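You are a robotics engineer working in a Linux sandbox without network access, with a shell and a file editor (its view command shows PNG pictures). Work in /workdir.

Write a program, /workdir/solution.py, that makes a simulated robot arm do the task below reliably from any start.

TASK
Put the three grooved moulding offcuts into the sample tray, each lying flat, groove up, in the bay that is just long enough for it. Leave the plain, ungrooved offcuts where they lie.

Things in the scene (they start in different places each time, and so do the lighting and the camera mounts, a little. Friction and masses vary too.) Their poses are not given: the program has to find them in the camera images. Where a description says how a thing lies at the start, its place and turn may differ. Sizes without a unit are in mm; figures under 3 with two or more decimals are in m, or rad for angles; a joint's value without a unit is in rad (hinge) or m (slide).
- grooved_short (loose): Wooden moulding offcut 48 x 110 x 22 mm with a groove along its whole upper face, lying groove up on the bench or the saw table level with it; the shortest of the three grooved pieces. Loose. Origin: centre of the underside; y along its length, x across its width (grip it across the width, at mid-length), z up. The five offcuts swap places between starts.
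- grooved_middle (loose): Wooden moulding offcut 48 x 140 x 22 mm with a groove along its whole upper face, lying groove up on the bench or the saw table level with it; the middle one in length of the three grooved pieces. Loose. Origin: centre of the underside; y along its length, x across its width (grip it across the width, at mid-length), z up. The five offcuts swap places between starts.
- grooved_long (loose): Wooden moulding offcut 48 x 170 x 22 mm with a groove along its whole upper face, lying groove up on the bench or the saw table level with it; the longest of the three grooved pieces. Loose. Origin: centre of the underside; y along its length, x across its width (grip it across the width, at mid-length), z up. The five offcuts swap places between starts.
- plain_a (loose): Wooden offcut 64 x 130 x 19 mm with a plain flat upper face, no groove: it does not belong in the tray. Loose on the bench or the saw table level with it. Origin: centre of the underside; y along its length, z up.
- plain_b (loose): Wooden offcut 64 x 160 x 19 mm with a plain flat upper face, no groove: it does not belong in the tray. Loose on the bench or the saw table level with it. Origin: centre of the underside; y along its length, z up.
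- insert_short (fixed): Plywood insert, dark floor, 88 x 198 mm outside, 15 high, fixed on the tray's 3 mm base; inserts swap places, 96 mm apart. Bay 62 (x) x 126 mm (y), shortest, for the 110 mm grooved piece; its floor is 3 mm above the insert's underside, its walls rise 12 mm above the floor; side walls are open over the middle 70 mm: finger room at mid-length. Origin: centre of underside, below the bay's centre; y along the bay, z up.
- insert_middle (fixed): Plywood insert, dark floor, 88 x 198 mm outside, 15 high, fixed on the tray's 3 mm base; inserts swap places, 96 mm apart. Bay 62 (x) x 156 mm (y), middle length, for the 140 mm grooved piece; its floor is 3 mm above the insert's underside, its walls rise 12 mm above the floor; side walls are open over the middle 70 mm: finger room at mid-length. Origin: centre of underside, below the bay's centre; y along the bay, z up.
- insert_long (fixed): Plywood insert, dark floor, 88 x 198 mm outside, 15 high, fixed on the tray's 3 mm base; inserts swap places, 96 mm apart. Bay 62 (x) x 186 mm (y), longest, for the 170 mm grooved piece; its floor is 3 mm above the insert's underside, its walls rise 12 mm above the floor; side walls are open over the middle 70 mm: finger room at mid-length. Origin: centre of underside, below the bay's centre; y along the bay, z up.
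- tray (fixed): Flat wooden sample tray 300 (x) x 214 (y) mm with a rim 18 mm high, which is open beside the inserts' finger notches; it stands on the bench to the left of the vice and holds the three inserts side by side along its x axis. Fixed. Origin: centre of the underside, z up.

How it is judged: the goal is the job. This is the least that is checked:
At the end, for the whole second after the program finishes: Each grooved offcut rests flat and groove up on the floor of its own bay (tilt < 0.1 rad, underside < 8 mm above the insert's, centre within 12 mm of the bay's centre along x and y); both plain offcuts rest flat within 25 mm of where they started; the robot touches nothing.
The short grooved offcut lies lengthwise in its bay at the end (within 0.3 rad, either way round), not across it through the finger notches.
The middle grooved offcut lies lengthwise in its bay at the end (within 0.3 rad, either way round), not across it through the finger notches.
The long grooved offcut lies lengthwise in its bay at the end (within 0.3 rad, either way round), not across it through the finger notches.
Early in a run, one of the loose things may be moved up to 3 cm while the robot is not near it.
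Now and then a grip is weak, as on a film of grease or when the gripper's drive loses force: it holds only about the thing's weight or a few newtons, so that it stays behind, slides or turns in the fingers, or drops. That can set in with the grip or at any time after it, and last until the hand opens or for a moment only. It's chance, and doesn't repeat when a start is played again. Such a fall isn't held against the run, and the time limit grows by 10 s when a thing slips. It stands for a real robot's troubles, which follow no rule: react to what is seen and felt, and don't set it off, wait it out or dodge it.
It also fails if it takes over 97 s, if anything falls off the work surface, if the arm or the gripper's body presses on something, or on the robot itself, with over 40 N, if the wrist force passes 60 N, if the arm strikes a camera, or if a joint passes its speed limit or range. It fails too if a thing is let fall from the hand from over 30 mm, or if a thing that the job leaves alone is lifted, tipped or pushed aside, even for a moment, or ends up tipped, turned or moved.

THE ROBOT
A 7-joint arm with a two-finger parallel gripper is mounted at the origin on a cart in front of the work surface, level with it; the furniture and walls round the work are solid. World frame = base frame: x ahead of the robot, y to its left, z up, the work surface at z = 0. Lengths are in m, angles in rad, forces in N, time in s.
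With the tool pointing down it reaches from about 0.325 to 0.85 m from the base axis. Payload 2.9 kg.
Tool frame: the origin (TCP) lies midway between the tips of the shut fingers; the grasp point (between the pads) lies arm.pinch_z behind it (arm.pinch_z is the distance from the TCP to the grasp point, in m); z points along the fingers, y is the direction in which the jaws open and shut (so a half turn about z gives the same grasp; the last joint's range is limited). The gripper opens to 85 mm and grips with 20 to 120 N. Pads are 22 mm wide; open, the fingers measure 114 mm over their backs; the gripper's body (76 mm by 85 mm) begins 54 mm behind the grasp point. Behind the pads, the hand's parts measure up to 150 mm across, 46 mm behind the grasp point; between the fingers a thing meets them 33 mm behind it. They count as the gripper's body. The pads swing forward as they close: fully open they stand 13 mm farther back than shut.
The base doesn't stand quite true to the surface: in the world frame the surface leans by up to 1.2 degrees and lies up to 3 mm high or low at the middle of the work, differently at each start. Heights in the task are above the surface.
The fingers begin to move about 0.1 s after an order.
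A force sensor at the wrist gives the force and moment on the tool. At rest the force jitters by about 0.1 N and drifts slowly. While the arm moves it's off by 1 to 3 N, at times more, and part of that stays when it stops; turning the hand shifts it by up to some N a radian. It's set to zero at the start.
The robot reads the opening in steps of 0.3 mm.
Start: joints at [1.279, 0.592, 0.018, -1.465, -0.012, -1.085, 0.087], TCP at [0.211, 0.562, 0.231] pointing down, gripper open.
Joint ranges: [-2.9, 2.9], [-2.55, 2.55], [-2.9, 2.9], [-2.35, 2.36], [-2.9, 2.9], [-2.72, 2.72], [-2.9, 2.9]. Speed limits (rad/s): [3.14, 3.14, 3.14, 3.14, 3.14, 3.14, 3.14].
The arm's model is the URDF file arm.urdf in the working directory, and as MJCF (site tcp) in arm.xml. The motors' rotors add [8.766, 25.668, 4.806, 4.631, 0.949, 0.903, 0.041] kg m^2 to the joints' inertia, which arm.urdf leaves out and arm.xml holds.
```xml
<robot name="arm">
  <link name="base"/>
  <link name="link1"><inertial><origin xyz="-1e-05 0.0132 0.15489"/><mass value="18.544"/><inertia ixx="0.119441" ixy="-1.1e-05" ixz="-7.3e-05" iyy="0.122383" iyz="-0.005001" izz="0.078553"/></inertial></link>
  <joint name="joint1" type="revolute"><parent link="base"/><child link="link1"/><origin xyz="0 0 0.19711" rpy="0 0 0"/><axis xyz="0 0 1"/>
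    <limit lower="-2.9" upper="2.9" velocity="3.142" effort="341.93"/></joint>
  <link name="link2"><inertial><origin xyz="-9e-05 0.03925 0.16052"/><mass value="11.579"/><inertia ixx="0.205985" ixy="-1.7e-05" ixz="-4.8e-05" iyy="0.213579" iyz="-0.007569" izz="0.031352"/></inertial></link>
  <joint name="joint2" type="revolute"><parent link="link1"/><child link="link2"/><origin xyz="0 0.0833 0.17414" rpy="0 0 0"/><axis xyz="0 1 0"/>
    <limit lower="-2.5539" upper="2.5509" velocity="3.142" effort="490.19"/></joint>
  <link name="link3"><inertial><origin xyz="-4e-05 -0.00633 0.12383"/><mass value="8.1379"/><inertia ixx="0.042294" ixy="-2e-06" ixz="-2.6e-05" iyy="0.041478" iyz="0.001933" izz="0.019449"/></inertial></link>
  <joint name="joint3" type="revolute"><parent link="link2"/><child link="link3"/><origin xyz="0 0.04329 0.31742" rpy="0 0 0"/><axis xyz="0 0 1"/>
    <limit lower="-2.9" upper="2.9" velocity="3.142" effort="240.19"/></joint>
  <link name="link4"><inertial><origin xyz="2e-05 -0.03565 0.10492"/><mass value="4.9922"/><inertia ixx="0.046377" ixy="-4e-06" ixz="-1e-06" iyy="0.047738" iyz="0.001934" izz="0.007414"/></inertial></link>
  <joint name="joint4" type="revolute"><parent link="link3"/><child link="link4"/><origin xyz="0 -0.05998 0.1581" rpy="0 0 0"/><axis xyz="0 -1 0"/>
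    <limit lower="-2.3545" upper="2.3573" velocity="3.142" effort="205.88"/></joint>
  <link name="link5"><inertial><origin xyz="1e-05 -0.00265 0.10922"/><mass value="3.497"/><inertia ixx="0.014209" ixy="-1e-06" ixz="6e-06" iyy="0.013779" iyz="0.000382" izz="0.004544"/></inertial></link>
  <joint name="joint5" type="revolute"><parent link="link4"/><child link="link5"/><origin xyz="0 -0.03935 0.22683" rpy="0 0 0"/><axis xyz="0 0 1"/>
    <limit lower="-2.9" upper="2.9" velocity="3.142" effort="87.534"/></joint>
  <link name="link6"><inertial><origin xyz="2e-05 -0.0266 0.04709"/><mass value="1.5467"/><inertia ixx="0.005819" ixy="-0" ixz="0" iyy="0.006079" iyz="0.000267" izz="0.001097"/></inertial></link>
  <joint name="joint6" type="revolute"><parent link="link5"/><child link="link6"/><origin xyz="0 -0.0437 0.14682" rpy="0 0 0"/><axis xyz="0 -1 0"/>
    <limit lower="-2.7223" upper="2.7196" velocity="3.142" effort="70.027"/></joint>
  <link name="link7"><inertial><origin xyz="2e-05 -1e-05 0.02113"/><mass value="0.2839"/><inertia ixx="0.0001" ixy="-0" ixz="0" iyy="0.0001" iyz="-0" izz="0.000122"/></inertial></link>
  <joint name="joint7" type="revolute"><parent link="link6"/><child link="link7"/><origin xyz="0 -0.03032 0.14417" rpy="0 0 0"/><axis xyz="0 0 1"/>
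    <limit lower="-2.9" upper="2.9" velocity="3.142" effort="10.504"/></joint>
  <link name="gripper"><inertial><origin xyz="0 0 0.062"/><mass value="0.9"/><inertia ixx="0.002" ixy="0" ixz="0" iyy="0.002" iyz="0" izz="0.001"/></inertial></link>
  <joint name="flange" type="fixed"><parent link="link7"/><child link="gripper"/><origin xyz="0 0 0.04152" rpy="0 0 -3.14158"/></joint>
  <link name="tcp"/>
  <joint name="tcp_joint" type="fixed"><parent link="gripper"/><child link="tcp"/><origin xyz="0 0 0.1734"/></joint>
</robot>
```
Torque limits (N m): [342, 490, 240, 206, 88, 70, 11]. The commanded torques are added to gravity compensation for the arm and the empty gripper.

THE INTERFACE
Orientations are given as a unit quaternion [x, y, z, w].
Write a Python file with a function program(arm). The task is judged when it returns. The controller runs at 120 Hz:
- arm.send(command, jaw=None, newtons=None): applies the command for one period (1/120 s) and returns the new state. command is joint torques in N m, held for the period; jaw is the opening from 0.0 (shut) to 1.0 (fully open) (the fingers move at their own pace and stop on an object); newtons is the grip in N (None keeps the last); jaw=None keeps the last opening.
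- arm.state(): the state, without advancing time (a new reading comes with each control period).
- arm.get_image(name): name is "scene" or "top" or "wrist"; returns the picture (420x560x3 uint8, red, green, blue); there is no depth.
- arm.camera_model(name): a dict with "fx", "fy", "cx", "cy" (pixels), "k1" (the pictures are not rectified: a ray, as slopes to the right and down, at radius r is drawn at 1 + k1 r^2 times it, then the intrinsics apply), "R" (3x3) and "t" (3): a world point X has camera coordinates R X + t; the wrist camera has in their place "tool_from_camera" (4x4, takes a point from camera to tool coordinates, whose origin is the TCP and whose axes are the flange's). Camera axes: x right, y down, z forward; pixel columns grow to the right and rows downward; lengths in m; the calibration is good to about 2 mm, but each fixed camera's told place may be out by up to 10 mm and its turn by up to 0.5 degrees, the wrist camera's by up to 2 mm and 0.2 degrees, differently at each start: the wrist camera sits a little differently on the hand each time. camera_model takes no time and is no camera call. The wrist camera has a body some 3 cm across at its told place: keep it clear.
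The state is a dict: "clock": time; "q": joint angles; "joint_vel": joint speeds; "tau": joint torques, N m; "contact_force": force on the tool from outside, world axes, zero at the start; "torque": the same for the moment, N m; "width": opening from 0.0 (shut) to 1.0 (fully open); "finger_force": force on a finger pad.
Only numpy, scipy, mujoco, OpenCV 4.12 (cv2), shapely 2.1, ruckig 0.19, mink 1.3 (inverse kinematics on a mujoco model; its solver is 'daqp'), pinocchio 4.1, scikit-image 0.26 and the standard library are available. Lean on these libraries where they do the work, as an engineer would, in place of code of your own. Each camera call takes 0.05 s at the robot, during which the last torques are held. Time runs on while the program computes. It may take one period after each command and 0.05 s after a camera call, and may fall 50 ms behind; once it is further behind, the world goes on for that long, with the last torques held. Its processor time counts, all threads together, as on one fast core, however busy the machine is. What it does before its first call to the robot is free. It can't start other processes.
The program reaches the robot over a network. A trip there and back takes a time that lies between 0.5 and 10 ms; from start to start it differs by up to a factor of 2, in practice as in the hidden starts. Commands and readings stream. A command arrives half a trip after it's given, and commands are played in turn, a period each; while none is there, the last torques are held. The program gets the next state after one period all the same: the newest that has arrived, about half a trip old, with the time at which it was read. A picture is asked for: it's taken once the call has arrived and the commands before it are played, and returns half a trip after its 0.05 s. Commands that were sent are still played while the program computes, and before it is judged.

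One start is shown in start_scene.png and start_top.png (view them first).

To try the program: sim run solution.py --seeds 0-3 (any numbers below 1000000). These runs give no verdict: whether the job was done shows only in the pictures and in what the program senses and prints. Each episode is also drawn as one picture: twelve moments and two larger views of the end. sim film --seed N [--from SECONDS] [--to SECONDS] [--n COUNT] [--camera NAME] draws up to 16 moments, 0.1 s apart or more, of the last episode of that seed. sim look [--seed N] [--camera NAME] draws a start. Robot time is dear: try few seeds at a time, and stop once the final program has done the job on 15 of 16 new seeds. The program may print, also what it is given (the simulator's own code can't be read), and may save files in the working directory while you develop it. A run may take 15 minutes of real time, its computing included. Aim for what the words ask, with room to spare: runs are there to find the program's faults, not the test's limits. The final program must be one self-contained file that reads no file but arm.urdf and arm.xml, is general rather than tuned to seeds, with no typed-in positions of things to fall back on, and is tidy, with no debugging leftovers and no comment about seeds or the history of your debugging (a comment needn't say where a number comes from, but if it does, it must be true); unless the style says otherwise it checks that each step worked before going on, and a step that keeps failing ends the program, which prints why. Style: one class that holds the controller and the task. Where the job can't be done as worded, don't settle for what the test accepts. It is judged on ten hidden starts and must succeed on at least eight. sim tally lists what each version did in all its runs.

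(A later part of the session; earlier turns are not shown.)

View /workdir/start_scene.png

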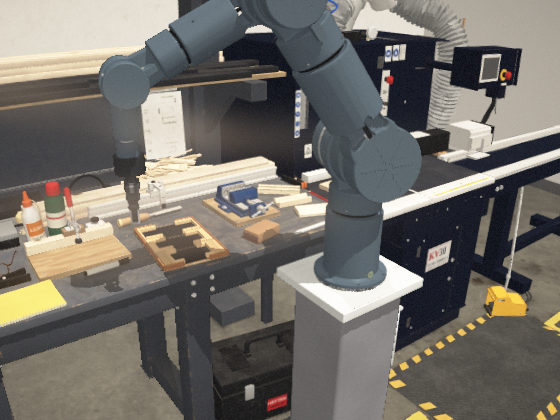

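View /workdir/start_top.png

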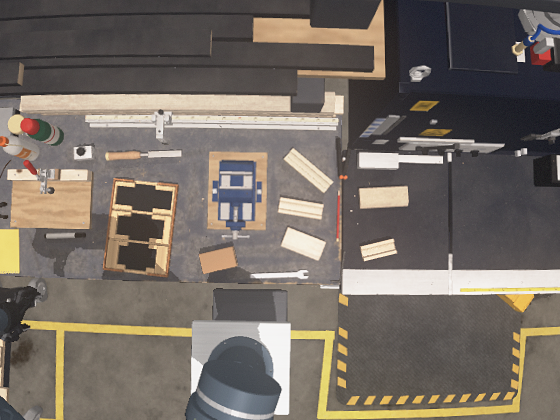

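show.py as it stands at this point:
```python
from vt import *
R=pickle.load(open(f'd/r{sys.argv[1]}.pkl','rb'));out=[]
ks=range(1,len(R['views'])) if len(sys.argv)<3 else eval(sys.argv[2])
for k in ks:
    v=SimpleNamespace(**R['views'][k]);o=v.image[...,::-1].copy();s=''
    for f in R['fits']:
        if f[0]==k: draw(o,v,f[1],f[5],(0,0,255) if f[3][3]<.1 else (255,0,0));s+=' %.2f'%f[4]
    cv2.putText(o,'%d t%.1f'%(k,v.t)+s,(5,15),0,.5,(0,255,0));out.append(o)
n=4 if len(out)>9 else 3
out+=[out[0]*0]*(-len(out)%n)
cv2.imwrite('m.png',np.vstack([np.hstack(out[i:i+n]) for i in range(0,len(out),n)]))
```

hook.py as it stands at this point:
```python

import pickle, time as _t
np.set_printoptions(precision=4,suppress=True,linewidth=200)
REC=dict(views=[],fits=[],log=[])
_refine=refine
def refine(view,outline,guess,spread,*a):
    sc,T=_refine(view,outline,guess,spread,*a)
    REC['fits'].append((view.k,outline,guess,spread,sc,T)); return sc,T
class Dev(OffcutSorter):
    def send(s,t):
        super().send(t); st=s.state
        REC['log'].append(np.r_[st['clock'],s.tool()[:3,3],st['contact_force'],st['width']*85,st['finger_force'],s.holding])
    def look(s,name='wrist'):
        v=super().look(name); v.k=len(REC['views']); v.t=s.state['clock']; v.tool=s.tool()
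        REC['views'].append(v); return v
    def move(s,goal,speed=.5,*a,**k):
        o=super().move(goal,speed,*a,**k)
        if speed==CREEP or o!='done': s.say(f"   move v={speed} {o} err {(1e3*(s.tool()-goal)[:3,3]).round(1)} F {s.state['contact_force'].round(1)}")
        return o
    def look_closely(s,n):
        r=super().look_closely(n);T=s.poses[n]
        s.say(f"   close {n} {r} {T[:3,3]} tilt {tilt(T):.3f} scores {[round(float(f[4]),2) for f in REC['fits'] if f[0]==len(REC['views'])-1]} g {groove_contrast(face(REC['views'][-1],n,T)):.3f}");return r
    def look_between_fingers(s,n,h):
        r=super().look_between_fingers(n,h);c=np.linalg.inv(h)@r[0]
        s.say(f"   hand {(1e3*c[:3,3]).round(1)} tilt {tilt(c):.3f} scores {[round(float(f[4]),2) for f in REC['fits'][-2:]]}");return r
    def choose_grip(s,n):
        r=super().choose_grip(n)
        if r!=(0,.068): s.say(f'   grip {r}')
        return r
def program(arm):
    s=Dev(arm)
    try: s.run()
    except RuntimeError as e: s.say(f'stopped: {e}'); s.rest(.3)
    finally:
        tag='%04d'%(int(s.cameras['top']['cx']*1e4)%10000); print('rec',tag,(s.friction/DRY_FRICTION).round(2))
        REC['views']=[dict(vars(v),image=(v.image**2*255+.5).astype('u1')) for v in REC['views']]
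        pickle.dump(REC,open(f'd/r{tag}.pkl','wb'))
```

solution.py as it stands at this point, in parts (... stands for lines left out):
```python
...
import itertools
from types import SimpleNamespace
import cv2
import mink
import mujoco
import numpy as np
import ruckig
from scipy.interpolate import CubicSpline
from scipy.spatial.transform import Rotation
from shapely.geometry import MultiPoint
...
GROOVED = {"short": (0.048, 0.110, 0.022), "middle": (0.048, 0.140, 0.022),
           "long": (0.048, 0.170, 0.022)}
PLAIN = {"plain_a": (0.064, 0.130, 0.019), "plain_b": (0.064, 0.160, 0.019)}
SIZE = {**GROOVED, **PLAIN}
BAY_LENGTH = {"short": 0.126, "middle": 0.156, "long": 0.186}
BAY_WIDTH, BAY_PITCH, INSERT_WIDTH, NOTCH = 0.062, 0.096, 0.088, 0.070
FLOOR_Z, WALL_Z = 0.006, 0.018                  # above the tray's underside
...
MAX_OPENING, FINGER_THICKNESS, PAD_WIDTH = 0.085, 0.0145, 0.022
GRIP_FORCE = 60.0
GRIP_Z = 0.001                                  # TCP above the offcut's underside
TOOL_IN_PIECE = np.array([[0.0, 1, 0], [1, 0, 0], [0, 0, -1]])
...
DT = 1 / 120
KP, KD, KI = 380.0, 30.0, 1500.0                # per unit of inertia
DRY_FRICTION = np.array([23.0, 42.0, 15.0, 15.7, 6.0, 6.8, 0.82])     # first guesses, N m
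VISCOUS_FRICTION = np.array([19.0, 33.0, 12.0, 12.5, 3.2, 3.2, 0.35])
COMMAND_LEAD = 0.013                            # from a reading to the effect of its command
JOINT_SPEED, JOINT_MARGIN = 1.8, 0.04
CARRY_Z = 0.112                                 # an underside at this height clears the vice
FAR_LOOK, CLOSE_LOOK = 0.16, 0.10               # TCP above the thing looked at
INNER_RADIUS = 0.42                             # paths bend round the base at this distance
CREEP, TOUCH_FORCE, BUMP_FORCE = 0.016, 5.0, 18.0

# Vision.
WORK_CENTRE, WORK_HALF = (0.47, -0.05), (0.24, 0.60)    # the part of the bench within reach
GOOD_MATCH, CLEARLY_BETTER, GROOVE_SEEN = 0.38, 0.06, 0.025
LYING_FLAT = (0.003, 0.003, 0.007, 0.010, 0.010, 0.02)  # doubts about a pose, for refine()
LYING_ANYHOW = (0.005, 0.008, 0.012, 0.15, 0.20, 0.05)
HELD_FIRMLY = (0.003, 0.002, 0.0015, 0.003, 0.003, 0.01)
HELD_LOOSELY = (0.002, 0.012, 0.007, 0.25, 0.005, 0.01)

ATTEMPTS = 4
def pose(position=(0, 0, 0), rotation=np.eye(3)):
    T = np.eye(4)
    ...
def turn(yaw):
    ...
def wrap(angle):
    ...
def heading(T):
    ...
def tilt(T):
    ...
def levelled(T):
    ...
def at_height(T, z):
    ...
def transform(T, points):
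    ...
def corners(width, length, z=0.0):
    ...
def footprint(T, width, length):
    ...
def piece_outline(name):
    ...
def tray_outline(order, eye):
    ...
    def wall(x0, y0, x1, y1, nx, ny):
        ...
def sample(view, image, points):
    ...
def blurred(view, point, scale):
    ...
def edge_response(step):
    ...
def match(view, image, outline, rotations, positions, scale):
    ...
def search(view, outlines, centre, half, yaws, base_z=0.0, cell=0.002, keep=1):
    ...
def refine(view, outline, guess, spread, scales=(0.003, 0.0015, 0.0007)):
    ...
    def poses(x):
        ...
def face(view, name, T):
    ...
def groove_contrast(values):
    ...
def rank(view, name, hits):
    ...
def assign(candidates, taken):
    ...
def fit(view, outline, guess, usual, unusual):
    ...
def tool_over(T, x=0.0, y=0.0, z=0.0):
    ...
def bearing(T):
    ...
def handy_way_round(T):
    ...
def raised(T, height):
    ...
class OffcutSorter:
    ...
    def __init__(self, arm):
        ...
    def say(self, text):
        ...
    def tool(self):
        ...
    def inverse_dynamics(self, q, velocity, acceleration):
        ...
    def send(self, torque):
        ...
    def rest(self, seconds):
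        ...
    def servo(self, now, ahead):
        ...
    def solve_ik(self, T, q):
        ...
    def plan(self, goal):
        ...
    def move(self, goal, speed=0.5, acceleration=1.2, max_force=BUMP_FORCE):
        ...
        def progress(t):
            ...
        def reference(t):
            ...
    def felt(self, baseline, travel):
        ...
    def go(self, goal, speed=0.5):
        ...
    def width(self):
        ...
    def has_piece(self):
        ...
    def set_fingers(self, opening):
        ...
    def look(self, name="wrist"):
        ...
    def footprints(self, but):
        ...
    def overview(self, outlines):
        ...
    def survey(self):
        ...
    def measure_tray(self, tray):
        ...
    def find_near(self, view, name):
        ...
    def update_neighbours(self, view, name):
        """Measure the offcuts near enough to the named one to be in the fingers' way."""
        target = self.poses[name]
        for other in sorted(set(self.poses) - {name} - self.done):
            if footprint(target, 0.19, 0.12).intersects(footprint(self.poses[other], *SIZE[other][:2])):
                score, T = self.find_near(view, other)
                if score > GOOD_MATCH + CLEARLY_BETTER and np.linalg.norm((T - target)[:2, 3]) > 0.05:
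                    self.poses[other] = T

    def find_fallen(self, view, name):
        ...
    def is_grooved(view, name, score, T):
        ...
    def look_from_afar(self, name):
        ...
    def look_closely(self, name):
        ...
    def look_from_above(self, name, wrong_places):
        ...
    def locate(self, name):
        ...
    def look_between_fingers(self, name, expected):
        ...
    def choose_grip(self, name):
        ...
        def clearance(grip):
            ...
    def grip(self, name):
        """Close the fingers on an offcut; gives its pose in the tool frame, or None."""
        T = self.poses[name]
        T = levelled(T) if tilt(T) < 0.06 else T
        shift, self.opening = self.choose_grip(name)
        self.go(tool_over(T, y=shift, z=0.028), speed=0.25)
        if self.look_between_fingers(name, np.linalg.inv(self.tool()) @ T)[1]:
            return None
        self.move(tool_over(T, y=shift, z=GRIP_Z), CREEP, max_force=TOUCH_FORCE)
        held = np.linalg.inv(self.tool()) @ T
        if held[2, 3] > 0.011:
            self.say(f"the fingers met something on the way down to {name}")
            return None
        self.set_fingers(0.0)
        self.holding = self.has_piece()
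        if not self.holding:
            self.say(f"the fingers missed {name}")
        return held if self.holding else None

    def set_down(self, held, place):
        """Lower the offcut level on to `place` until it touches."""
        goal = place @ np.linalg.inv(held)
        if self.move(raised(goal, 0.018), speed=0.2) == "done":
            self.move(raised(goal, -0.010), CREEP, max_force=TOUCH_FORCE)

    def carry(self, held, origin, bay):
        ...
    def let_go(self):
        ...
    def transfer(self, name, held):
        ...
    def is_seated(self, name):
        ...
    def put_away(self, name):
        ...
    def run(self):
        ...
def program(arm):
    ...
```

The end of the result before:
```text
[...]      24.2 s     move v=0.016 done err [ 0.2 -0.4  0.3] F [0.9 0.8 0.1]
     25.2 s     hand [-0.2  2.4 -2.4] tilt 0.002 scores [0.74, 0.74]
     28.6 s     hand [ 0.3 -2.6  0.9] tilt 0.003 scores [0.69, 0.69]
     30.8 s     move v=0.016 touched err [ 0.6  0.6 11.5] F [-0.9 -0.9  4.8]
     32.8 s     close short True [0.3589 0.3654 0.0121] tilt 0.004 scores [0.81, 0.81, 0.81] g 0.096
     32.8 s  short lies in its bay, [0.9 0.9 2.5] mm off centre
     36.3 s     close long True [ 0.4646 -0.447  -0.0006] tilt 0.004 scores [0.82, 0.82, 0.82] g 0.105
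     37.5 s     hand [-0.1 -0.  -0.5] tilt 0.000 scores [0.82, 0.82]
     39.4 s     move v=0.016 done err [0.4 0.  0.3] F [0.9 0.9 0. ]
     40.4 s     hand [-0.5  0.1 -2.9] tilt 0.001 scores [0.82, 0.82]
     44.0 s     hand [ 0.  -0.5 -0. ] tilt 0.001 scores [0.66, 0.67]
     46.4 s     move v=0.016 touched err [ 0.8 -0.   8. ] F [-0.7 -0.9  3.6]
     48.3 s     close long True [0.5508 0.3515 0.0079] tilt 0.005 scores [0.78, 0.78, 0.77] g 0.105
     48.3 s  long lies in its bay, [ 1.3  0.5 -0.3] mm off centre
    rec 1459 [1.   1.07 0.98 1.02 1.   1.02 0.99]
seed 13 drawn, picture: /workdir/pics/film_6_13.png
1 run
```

```bash
cd /workdir; sed -i "s/int(s.cameras\['top'\]\['cx'\]\*1e4)/int(s.cameras['top']['t'][0]*1e7)/" hook.py; cp d/r1459.pkl d/r13.pkl; python3 show.py 13 "[1,8,9,10,11,12,13,14,18]"; cp m.png m2.png; python3 -c "
import cv2,numpy as np
cv2.imwrite('m.png',np.vstack([cv2.imread(f'pics/film_{n}.png')[675:] for n in ('4_5','5_9','6_13')]))"
```

View /workdir/m2.png

View /workdir/m.png

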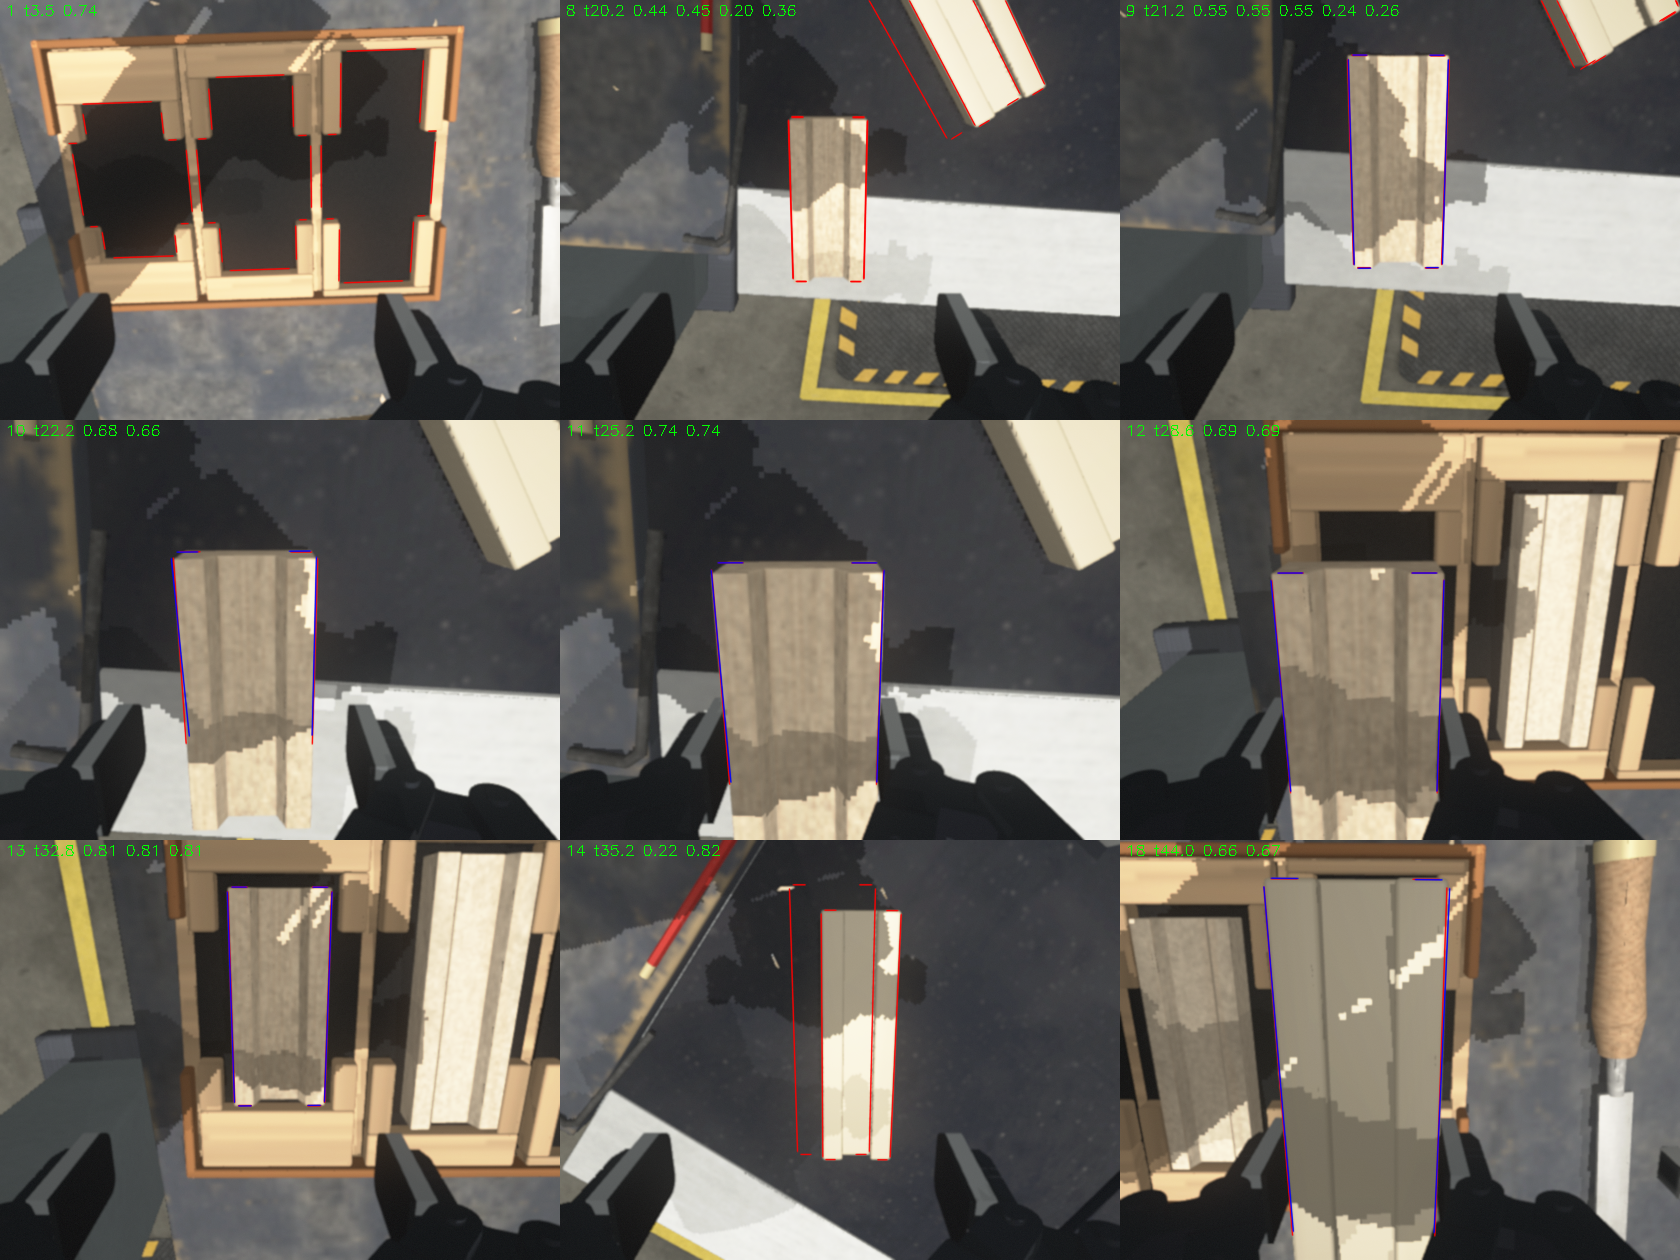

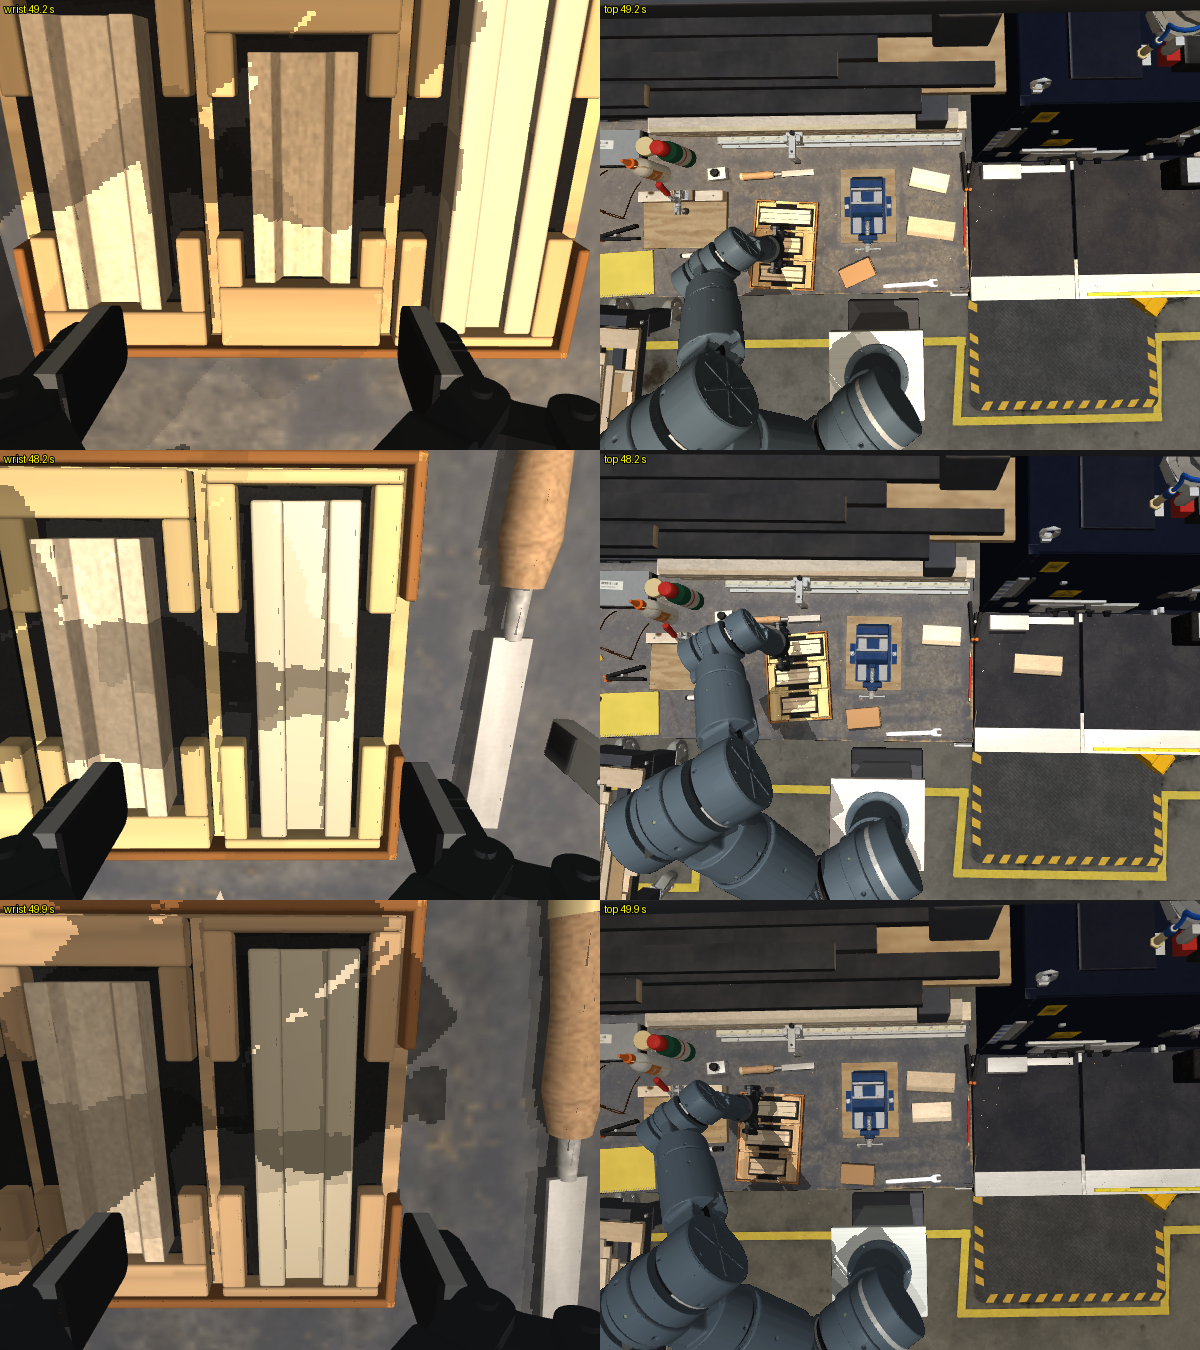

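```bash
cd /workdir; python3 - <<'E'
s=open('solution.py').read()
s=s.replace('''        if self.look_between_fingers(name, np.linalg.inv(self.tool()) @ T)[1]:
            return None
''','''        below, moved = self.look_between_fingers(name, np.linalg.inv(self.tool()) @ T)
        if moved:
            return None
        T = at_height(T, (self.tool() @ below)[2, 3])
''')
s=s.replace("raised(goal, -0.010)","raised(goal, -0.018)").replace("= 0.38, 0.06, 0.025","= 0.34, 0.06, 0.025").replace("if score > GOOD_MATCH + CLEARLY_BETTER and","if score > GOOD_MATCH + 0.1 and")
open('solution.py','w').write(s)
E
cat solution.py hook.py > dev.py; sim run dev.py --seeds 100-105 | grep -v "done err"
```

```text
seed 100: ran (49.94 s, 3.27 s of it while the program computed)
  peaks (forces smoothed over 0.04 s; joint_speed as a share of its limit): {'wrist_N': 13.43, 'joint_speed': 0.36}
  printed:
      3.1 s  tray at [ 0.477  0.356 -0.001], bays middle, short, long
      6.3 s     close long True [ 0.6256 -0.1751 -0.0028] tilt 0.001 scores [0.72, 0.72, 0.72, 0.45, 0.43] g 0.206
      7.5 s     hand [-0.1 -0.1 -0. ] tilt 0.003 scores [0.72, 0.74]
     10.4 s     hand [-1.7  0.3 -2.6] tilt 0.001 scores [0.76, 0.76]
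     13.4 s     hand [ 0.3 -0.5  0.5] tilt 0.001 scores [0.6, 0.64]
     15.8 s     move v=0.016 touched err [ 0.5  0.5 14.7] F [-0.2  0.1  2.3]
     17.6 s     close long True [0.5727 0.3435 0.0034] tilt 0.003 scores [0.78, 0.78, 0.78] g 0.202
     17.6 s  long lies in its bay, [ 0.8  1.  -1.3] mm off centre
     20.8 s     close short True [ 0.3924 -0.2231  0.0018] tilt 0.004 scores [0.77, 0.77, 0.77, 0.21, 0.21] g 0.180
     22.1 s     hand [-0.2  0.2 -0.8] tilt 0.001 scores [0.76, 0.76]
     25.0 s     hand [-1.3  0.  -1.2] tilt 0.000 scores [0.78, 0.78]
     28.1 s     hand [-0.  -0.1  0.1] tilt 0.003 scores [0.75, 0.75]
     30.5 s     move v=0.016 touched err [ 0.7  0.7 17.5] F [-0.6  0.2  2.5]
     32.5 s     close short True [ 0.4781  0.3585 -0.0053] tilt 0.032 scores [0.75, 0.74, 0.79] g 0.226
     32.5 s  short lies in its bay, [  1.    2.9 -10.5] mm off centre
     36.0 s     close middle True [ 0.5605 -0.4302  0.0011] tilt 0.009 scores [0.81, 0.81, 0.81, 0.55, 0.54] g 0.216
     37.2 s     hand [-0.3 -0.2 -1.2] tilt 0.000 scores [0.82, 0.82]
     40.5 s     hand [-2.  -0.4 -1.4] tilt 0.001 scores [0.82, 0.82]
     44.2 s     hand [-0.  -0.2 -0.3] tilt 0.001 scores [0.74, 0.74]
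     46.4 s     move v=0.016 touched err [ 0.7  0.4 18.2] F [-0.6  0.6  1.6]
     48.4 s     close middle True [0.3828 0.3696 0.0071] tilt 0.004 scores [0.73, 0.72, 0.74] g 0.214
     48.4 s  middle lies in its bay, [1.1 0.8 1.5] mm off centre
    rec 6329 [1.   1.05 0.98 1.   1.   1.02 0.99]
seed 101: ran (48.48 s, 3.17 s of it while the program computed)
  peaks (forces smoothed over 0.04 s; joint_speed as a share of its limit): {'wrist_N': 13.88, 'joint_speed': 0.46}
  printed:
      3.1 s  tray at [ 0.472  0.251 -0.005], bays long, middle, short
      5.9 s     close short True [ 0.5123 -0.1868  0.0005] tilt 0.014 scores [0.72, 0.72, 0.72, 0.35, 0.35, 0.47, 0.45] g 0.135
      7.1 s     hand [-0.2 -0.2 -0.7] tilt 0.001 scores [0.69, 0.69]
     10.1 s     hand [-1.  -0.3 -1.7] tilt 0.000 scores [0.7, 0.7]
     12.7 s     hand [ 0.1 -0.   0. ] tilt 0.000 scores [0.7, 0.7]
     15.0 s     move v=0.016 touched err [ 0.7  0.5 18.3] F [-1.  -0.1  1.9]
     16.9 s     close short True [0.5681 0.2553 0.0049] tilt 0.004 scores [0.85, 0.85, 0.85] g 0.128
     16.9 s  short lies in its bay, [0.4 1.  3. ] mm off centre
     20.2 s     close middle True [ 0.5382 -0.4338  0.0031] tilt 0.007 scores [0.85, 0.85, 0.85, 0.3, 0.3] g 0.205
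     21.5 s     hand [0.1 0.1 0.5] tilt 0.001 scores [0.85, 0.85]
     24.6 s     hand [-1.5 -0.1 -1.6] tilt 0.000 scores [0.85, 0.85]
     27.9 s     hand [ 0.  -0.5  0.1] tilt 0.005 scores [0.66, 0.67]
     30.1 s     move v=0.016 touched err [ 0.9  0.3 20.1] F [-1.4  0.7  5.5]
     31.8 s     close middle True [0.4723 0.2526 0.0034] tilt 0.003 scores [0.83, 0.83, 0.83] g 0.164
     31.8 s  middle lies in its bay, [0.6 1.2 2.6] mm off centre
     35.2 s     close long True [ 0.4464 -0.5262  0.0003] tilt 0.009 scores [0.84, 0.84, 0.84] g 0.215
     36.2 s     hand [-0.2 -0.4 -0.1] tilt 0.000 scores [0.85, 0.85]
     39.1 s     hand [-2.  -0.2 -1. ] tilt 0.002 scores [0.83, 0.85]
     42.6 s     hand [-0.  -0.1 -1.6] tilt 0.002 scores [0.62, 0.62]
     45.0 s     move v=0.016 touched err [ 0.7  0.5 16.6] F [-1.7  1.5  4.3]
     47.0 s     close long True [ 0.3764  0.2495 -0.0005] tilt 0.005 scores [0.81, 0.81, 0.81] g 0.114
     47.0 s  long lies in its bay, [ 0.7  0.9 -0.3] mm off centre
    rec 8952 [0.99 1.03 0.98 0.99 1.   1.02 0.99]
seed 102: ran (49.53 s, 3.45 s of it while the program computed)
  peaks (forces smoothed over 0.04 s; joint_speed as a share of its limit): {'wrist_N': 11.89, 'joint_speed': 0.43}
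  printed:
      3.1 s  tray at [ 0.472  0.28  -0.001], bays long, short, middle
      6.3 s     close middle True [ 0.5217 -0.1984 -0.0039] tilt 0.008 scores [0.79, 0.79, 0.79, 0.59, 0.59, 0.27, 0.26] g 0.243
      7.4 s     hand [-0.2 -0.4 -0.7] tilt 0.000 scores [0.76, 0.77]
     10.4 s     hand [-1.8  0.2 -0.7] tilt 0.001 scores [0.68, 0.7]
     13.2 s     hand [ 0.2 -0.9 -1. ] tilt 0.001 scores [0.74, 0.77]
     15.4 s     move v=0.016 touched err [ 0.5  0.5 18.7] F [-0.7 -0.1  1.9]
     17.4 s     close middle True [0.5689 0.2754 0.0063] tilt 0.013 scores [0.74, 0.74, 0.75] g 0.220
     17.4 s  middle lies in its bay, [1.  1.4 1.6] mm off centre
     20.6 s     close short True [ 0.4008 -0.4025 -0.0058] tilt 0.007 scores [0.84, 0.84, 0.84, 0.4, 0.4] g 0.212
     21.9 s     hand [ 0.2  2.4 -0.5] tilt 0.002 scores [0.81, 0.81]
     24.8 s     hand [-1.9 -0.3 -2.2] tilt 0.001 scores [0.79, 0.8]
     28.2 s     hand [ 0.1 -0.1 -0.2] tilt 0.001 scores [0.79, 0.79]
     30.5 s     move v=0.016 touched err [ 0.7  0.3 19. ] F [-1.9 -0.3  4.8]
     32.5 s     close short True [ 0.4731  0.2824 -0.0021] tilt 0.040 scores [0.77, 0.77, 0.81] g 0.226
     32.5 s  short lies in its bay, [ 1.   2.6 -7. ] mm off centre
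     36.0 s     close long True [ 0.481  -0.5036 -0.0081] tilt 0.002 scores [0.82, 0.82, 0.82] g 0.080
     37.0 s     hand [-0.3 -0.2 -0.9] tilt 0.000 scores [0.85, 0.85]
     40.0 s     hand [-2.4 -0.2 -1.3] tilt 0.000 scores [0.79, 0.79]
     43.9 s     hand [-0.1 -0.  -0.9] tilt 0.000 scores [0.72, 0.72]
     46.1 s     move v=0.016 touched err [ 0.9  0.1 17.6] F [-1.5 -1.1  5.9]
     47.9 s     close long True [0.3774 0.2854 0.0117] tilt 0.011 scores [0.79, 0.79, 0.79] g 0.239
     47.9 s  long lies in its bay, [ 1.3 -0.1  6.7] mm off centre
    rec 1867 [0.99 1.04 0.98 1.   1.   1.02 1.03]
seed 103: ran (48.2 s, 3.54 s of it while the program computed)
  peaks (forces smoothed over 0.04 s; joint_speed as a share of its limit): {'wrist_N': 12.87, 'joint_speed': 0.48}
  printed:
      3.4 s  tray at [ 0.497  0.298 -0.002], bays short, middle, long
      6.3 s     close long True [ 0.6482 -0.1744 -0.0034] tilt 0.009 scores [0.71, 0.71, 0.72] g 0.123
      7.3 s     hand [-0.3  0.1 -0.5] tilt 0.000 scores [0.7, 0.7]
     10.3 s     hand [-0.5 -0.  -0.9] tilt 0.001 scores [0.68, 0.69]
     13.3 s     hand [-0.1  0.3 -0. ] tilt 0.001 scores [0.62, 0.66]
     15.6 s     move v=0.016 touched err [ 0.3  0.7 15.6] F [-1.1  0.8  1.3]
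     17.5 s     close long True [0.5932 0.3095 0.0038] tilt 0.002 scores [0.77, 0.77, 0.77] g 0.121
     17.5 s  long lies in its bay, [ 0.7  0.8 -0.7] mm off centre
     20.4 s     close short True [ 0.3895 -0.2104 -0.003 ] tilt 0.008 scores [0.74, 0.74, 0.74, 0.43, 0.42] g 0.131
     21.5 s     hand [ 0.  -0.3 -0.1] tilt 0.001 scores [0.72, 0.72]
     24.5 s     hand [-0.3 -0.3 -0.8] tilt 0.000 scores [0.74, 0.74]
     27.3 s     hand [-0.2  0.1 -0.3] tilt 0.001 scores [0.76, 0.76]
     29.6 s     move v=0.016 touched err [ 0.5  0.7 17.8] F [-0.7  1.3  2.3]
     31.4 s     close short True [0.4024 0.2889 0.0039] tilt 0.002 scores [0.81, 0.81, 0.81] g 0.179
     31.4 s  short lies in its bay, [0.8 0.8 0.8] mm off centre
     34.7 s     close middle True [ 0.5579 -0.4287 -0.001 ] tilt 0.002 scores [0.81, 0.81, 0.81, 0.45, 0.39] g 0.145
     35.9 s     hand [-0.   0.  -0.5] tilt 0.000 scores [0.83, 0.83]
     39.1 s     hand [-0.3  0.1 -1.3] tilt 0.000 scores [0.83, 0.83]
     42.5 s     hand [ 0.1 -0.2  0.3] tilt 0.005 scores [0.65, 0.66]
     44.7 s     move v=0.016 touched err [ 0.7  0.5 18.7] F [-1.2  0.4  1.3]
     46.7 s     close middle True [0.498  0.299  0.0048] tilt 0.004 scores [0.77, 0.77, 0.77] g 0.167
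     46.7 s  middle lies in its bay, [0.9 0.5 1. ] mm off centre
    rec 3841 [1.   1.06 0.98 1.01 1.   1.02 1.01]
seed 104: ran (47.3 s, 2.66 s of it while the program computed)
  peaks (forces smoothed over 0.04 s; joint_speed as a share of its limit): {'wrist_N': 13.61, 'joint_speed': 0.49}
  printed:
      2.8 s  tray at [0.494 0.309 0.003], bays long, short, middle
      5.6 s     close middle True [ 0.388  -0.2044 -0.0001] tilt 0.002 scores [0.73, 0.73, 0.73, 0.5, 0.49] g 0.108
      6.8 s     hand [0.  0.6 0.6] tilt 0.001 scores [0.69, 0.69]
      9.7 s     hand [-1.5  0.7 -1.2] tilt 0.000 scores [0.71, 0.71]
     12.8 s     hand [ 0.1 -1.2  1. ] tilt 0.001 scores [0.69, 0.7]
     15.0 s     move v=0.016 touched err [ 0.5  0.7 19.3] F [-0.9  0.3  1.6]
     16.9 s     close middle True [0.5899 0.2998 0.0097] tilt 0.004 scores [0.79, 0.79, 0.79] g 0.152
     16.9 s  middle lies in its bay, [0.5 1.3 1.2] mm off centre
     19.6 s     close short True [ 0.6572 -0.189  -0.0026] tilt 0.006 scores [0.7, 0.7, 0.7] g 0.172
     20.6 s     hand [ 0.  -0.  -0.1] tilt 0.001 scores [0.73, 0.73]
     23.5 s     hand [-2.4 -0.1 -1. ] tilt 0.000 scores [0.76, 0.76]
     26.5 s     hand [-0.  -0.   0.1] tilt 0.002 scores [0.66, 0.66]
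     28.8 s     move v=0.016 touched err [ 0.8  0.3 18.8] F [-1.1  0.   4.2]
     30.8 s     close short True [0.495  0.3096 0.0104] tilt 0.003 scores [0.8, 0.8, 0.8] g 0.161
     30.8 s  short lies in its bay, [1.1 0.6 1.4] mm off centre
     34.0 s     close long True [ 0.383  -0.4456 -0.0031] tilt 0.007 scores [0.69, 0.69, 0.69, 0.29, 0.28] g 0.078
     35.1 s     hand [-0.2  0.  -0.8] tilt 0.000 scores [0.83, 0.83]
     38.1 s     hand [-2.8  0.1 -1.2] tilt 0.002 scores [0.81, 0.82]
     41.7 s     hand [-0.1 -0.  -0.8] tilt 0.002 scores [0.63, 0.63]
     43.8 s     move v=0.016 touched err [ 0.2  0.6 17.4] F [-1.1 -0.7  4.3]
     45.8 s     close long True [0.3989 0.3203 0.0093] tilt 0.006 scores [0.76, 0.76, 0.76] g 0.136
     45.8 s  long lies in its bay, [ 0.4  0.7 -0.3] mm off centre
    rec 2966 [0.99 1.04 0.98 1.   1.   1.02 1.02]
seed 105: ran (49.84 s, 3.08 s of it while the program computed)
  peaks (forces smoothed over 0.04 s; joint_speed as a share of its limit): {'wrist_N': 12.35, 'joint_speed': 0.43}
  printed:
      3.1 s  tray at [0.46  0.328 0.002], bays middle, long, short
      6.1 s     close long True [ 0.631  -0.1968  0.0005] tilt 0.013 scores [0.61, 0.6, 0.61, 0.6, 0.59] g 0.073
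      6.1 s     grip (0.0, 0.062)
      7.3 s     hand [ 0.1 -0.1 -0.9] tilt 0.000 scores [0.72, 0.72]
     10.4 s     hand [ 0.3 -0.1 -0.5] tilt 0.000 scores [0.74, 0.74]
     13.4 s     hand [0.1 4.  0.4] tilt 0.003 scores [0.67, 0.72]
     15.6 s     move v=0.016 touched err [ 0.3  0.9 16.7] F [-1.2  0.2  3.4]
     17.6 s     close long True [0.4614 0.3244 0.0111] tilt 0.007 scores [0.81, 0.81, 0.81] g 0.159
     17.6 s  long lies in its bay, [ 0.8 -3.4  3.2] mm off centre
     21.1 s     close middle True [ 0.5671 -0.4304  0.0046] tilt 0.004 scores [0.8, 0.8, 0.8, 0.46, 0.46] g 0.103
     22.3 s     hand [ 0.2  0.3 -0.2] tilt 0.000 scores [0.81, 0.81]
     25.5 s     hand [ 0.6  0.6 -1.3] tilt 0.001 scores [0.81, 0.81]
     29.0 s     hand [ 0.1 -1.  -0.7] tilt 0.001 scores [0.78, 0.78]
     31.2 s     move v=0.016 touched err [ 0.4  0.8 19.4] F [-1.8 -0.3  3.8]
     33.1 s     close middle True [0.3648 0.3284 0.0108] tilt 0.005 scores [0.81, 0.81, 0.81] g 0.204
     33.1 s  middle lies in its bay, [0.3 1.4 2.6] mm off centre
     36.6 s     close short True [ 0.4238 -0.4549  0.0063] tilt 0.002 scores [0.83, 0.83, 0.83] g 0.137
     37.6 s     hand [ 0.3  2.2 -0.9] tilt 0.001 scores [0.81, 0.82]
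     40.7 s     hand [ 0.3  2.7 -1. ] tilt 0.001 scores [0.81, 0.82]
     44.1 s     hand [ 0.  -2.8  1.2] tilt 0.001 scores [0.79, 0.8]
     46.5 s     move v=0.016 touched err [ 0.8  0.2 18.5] F [-2.5 -0.4  8.1]
     48.4 s     close short True [0.557  0.3292 0.0088] tilt 0.004 scores [0.81, 0.81, 0.81] g 0.220
     48.4 s  short lies in its bay, [0.6 0.6 1.2] mm off centre
    rec 1114 [1.   1.07 0.98 1.02 1.   1.02 1.  ]
seed 100 drawn, picture: /workdir/pics/film_12_100.png
seed 101 drawn, picture: /workdir/pics/film_12_101.png
seed 102 drawn, picture: /workdir/pics/film_12_102.png
seed 103 drawn, picture: /workdir/pics/film_12_103.png
seed 104 drawn, picture: /workdir/pics/film_12_104.png
seed 105 drawn, picture: /workdir/pics/film_12_105.png
6 run
```

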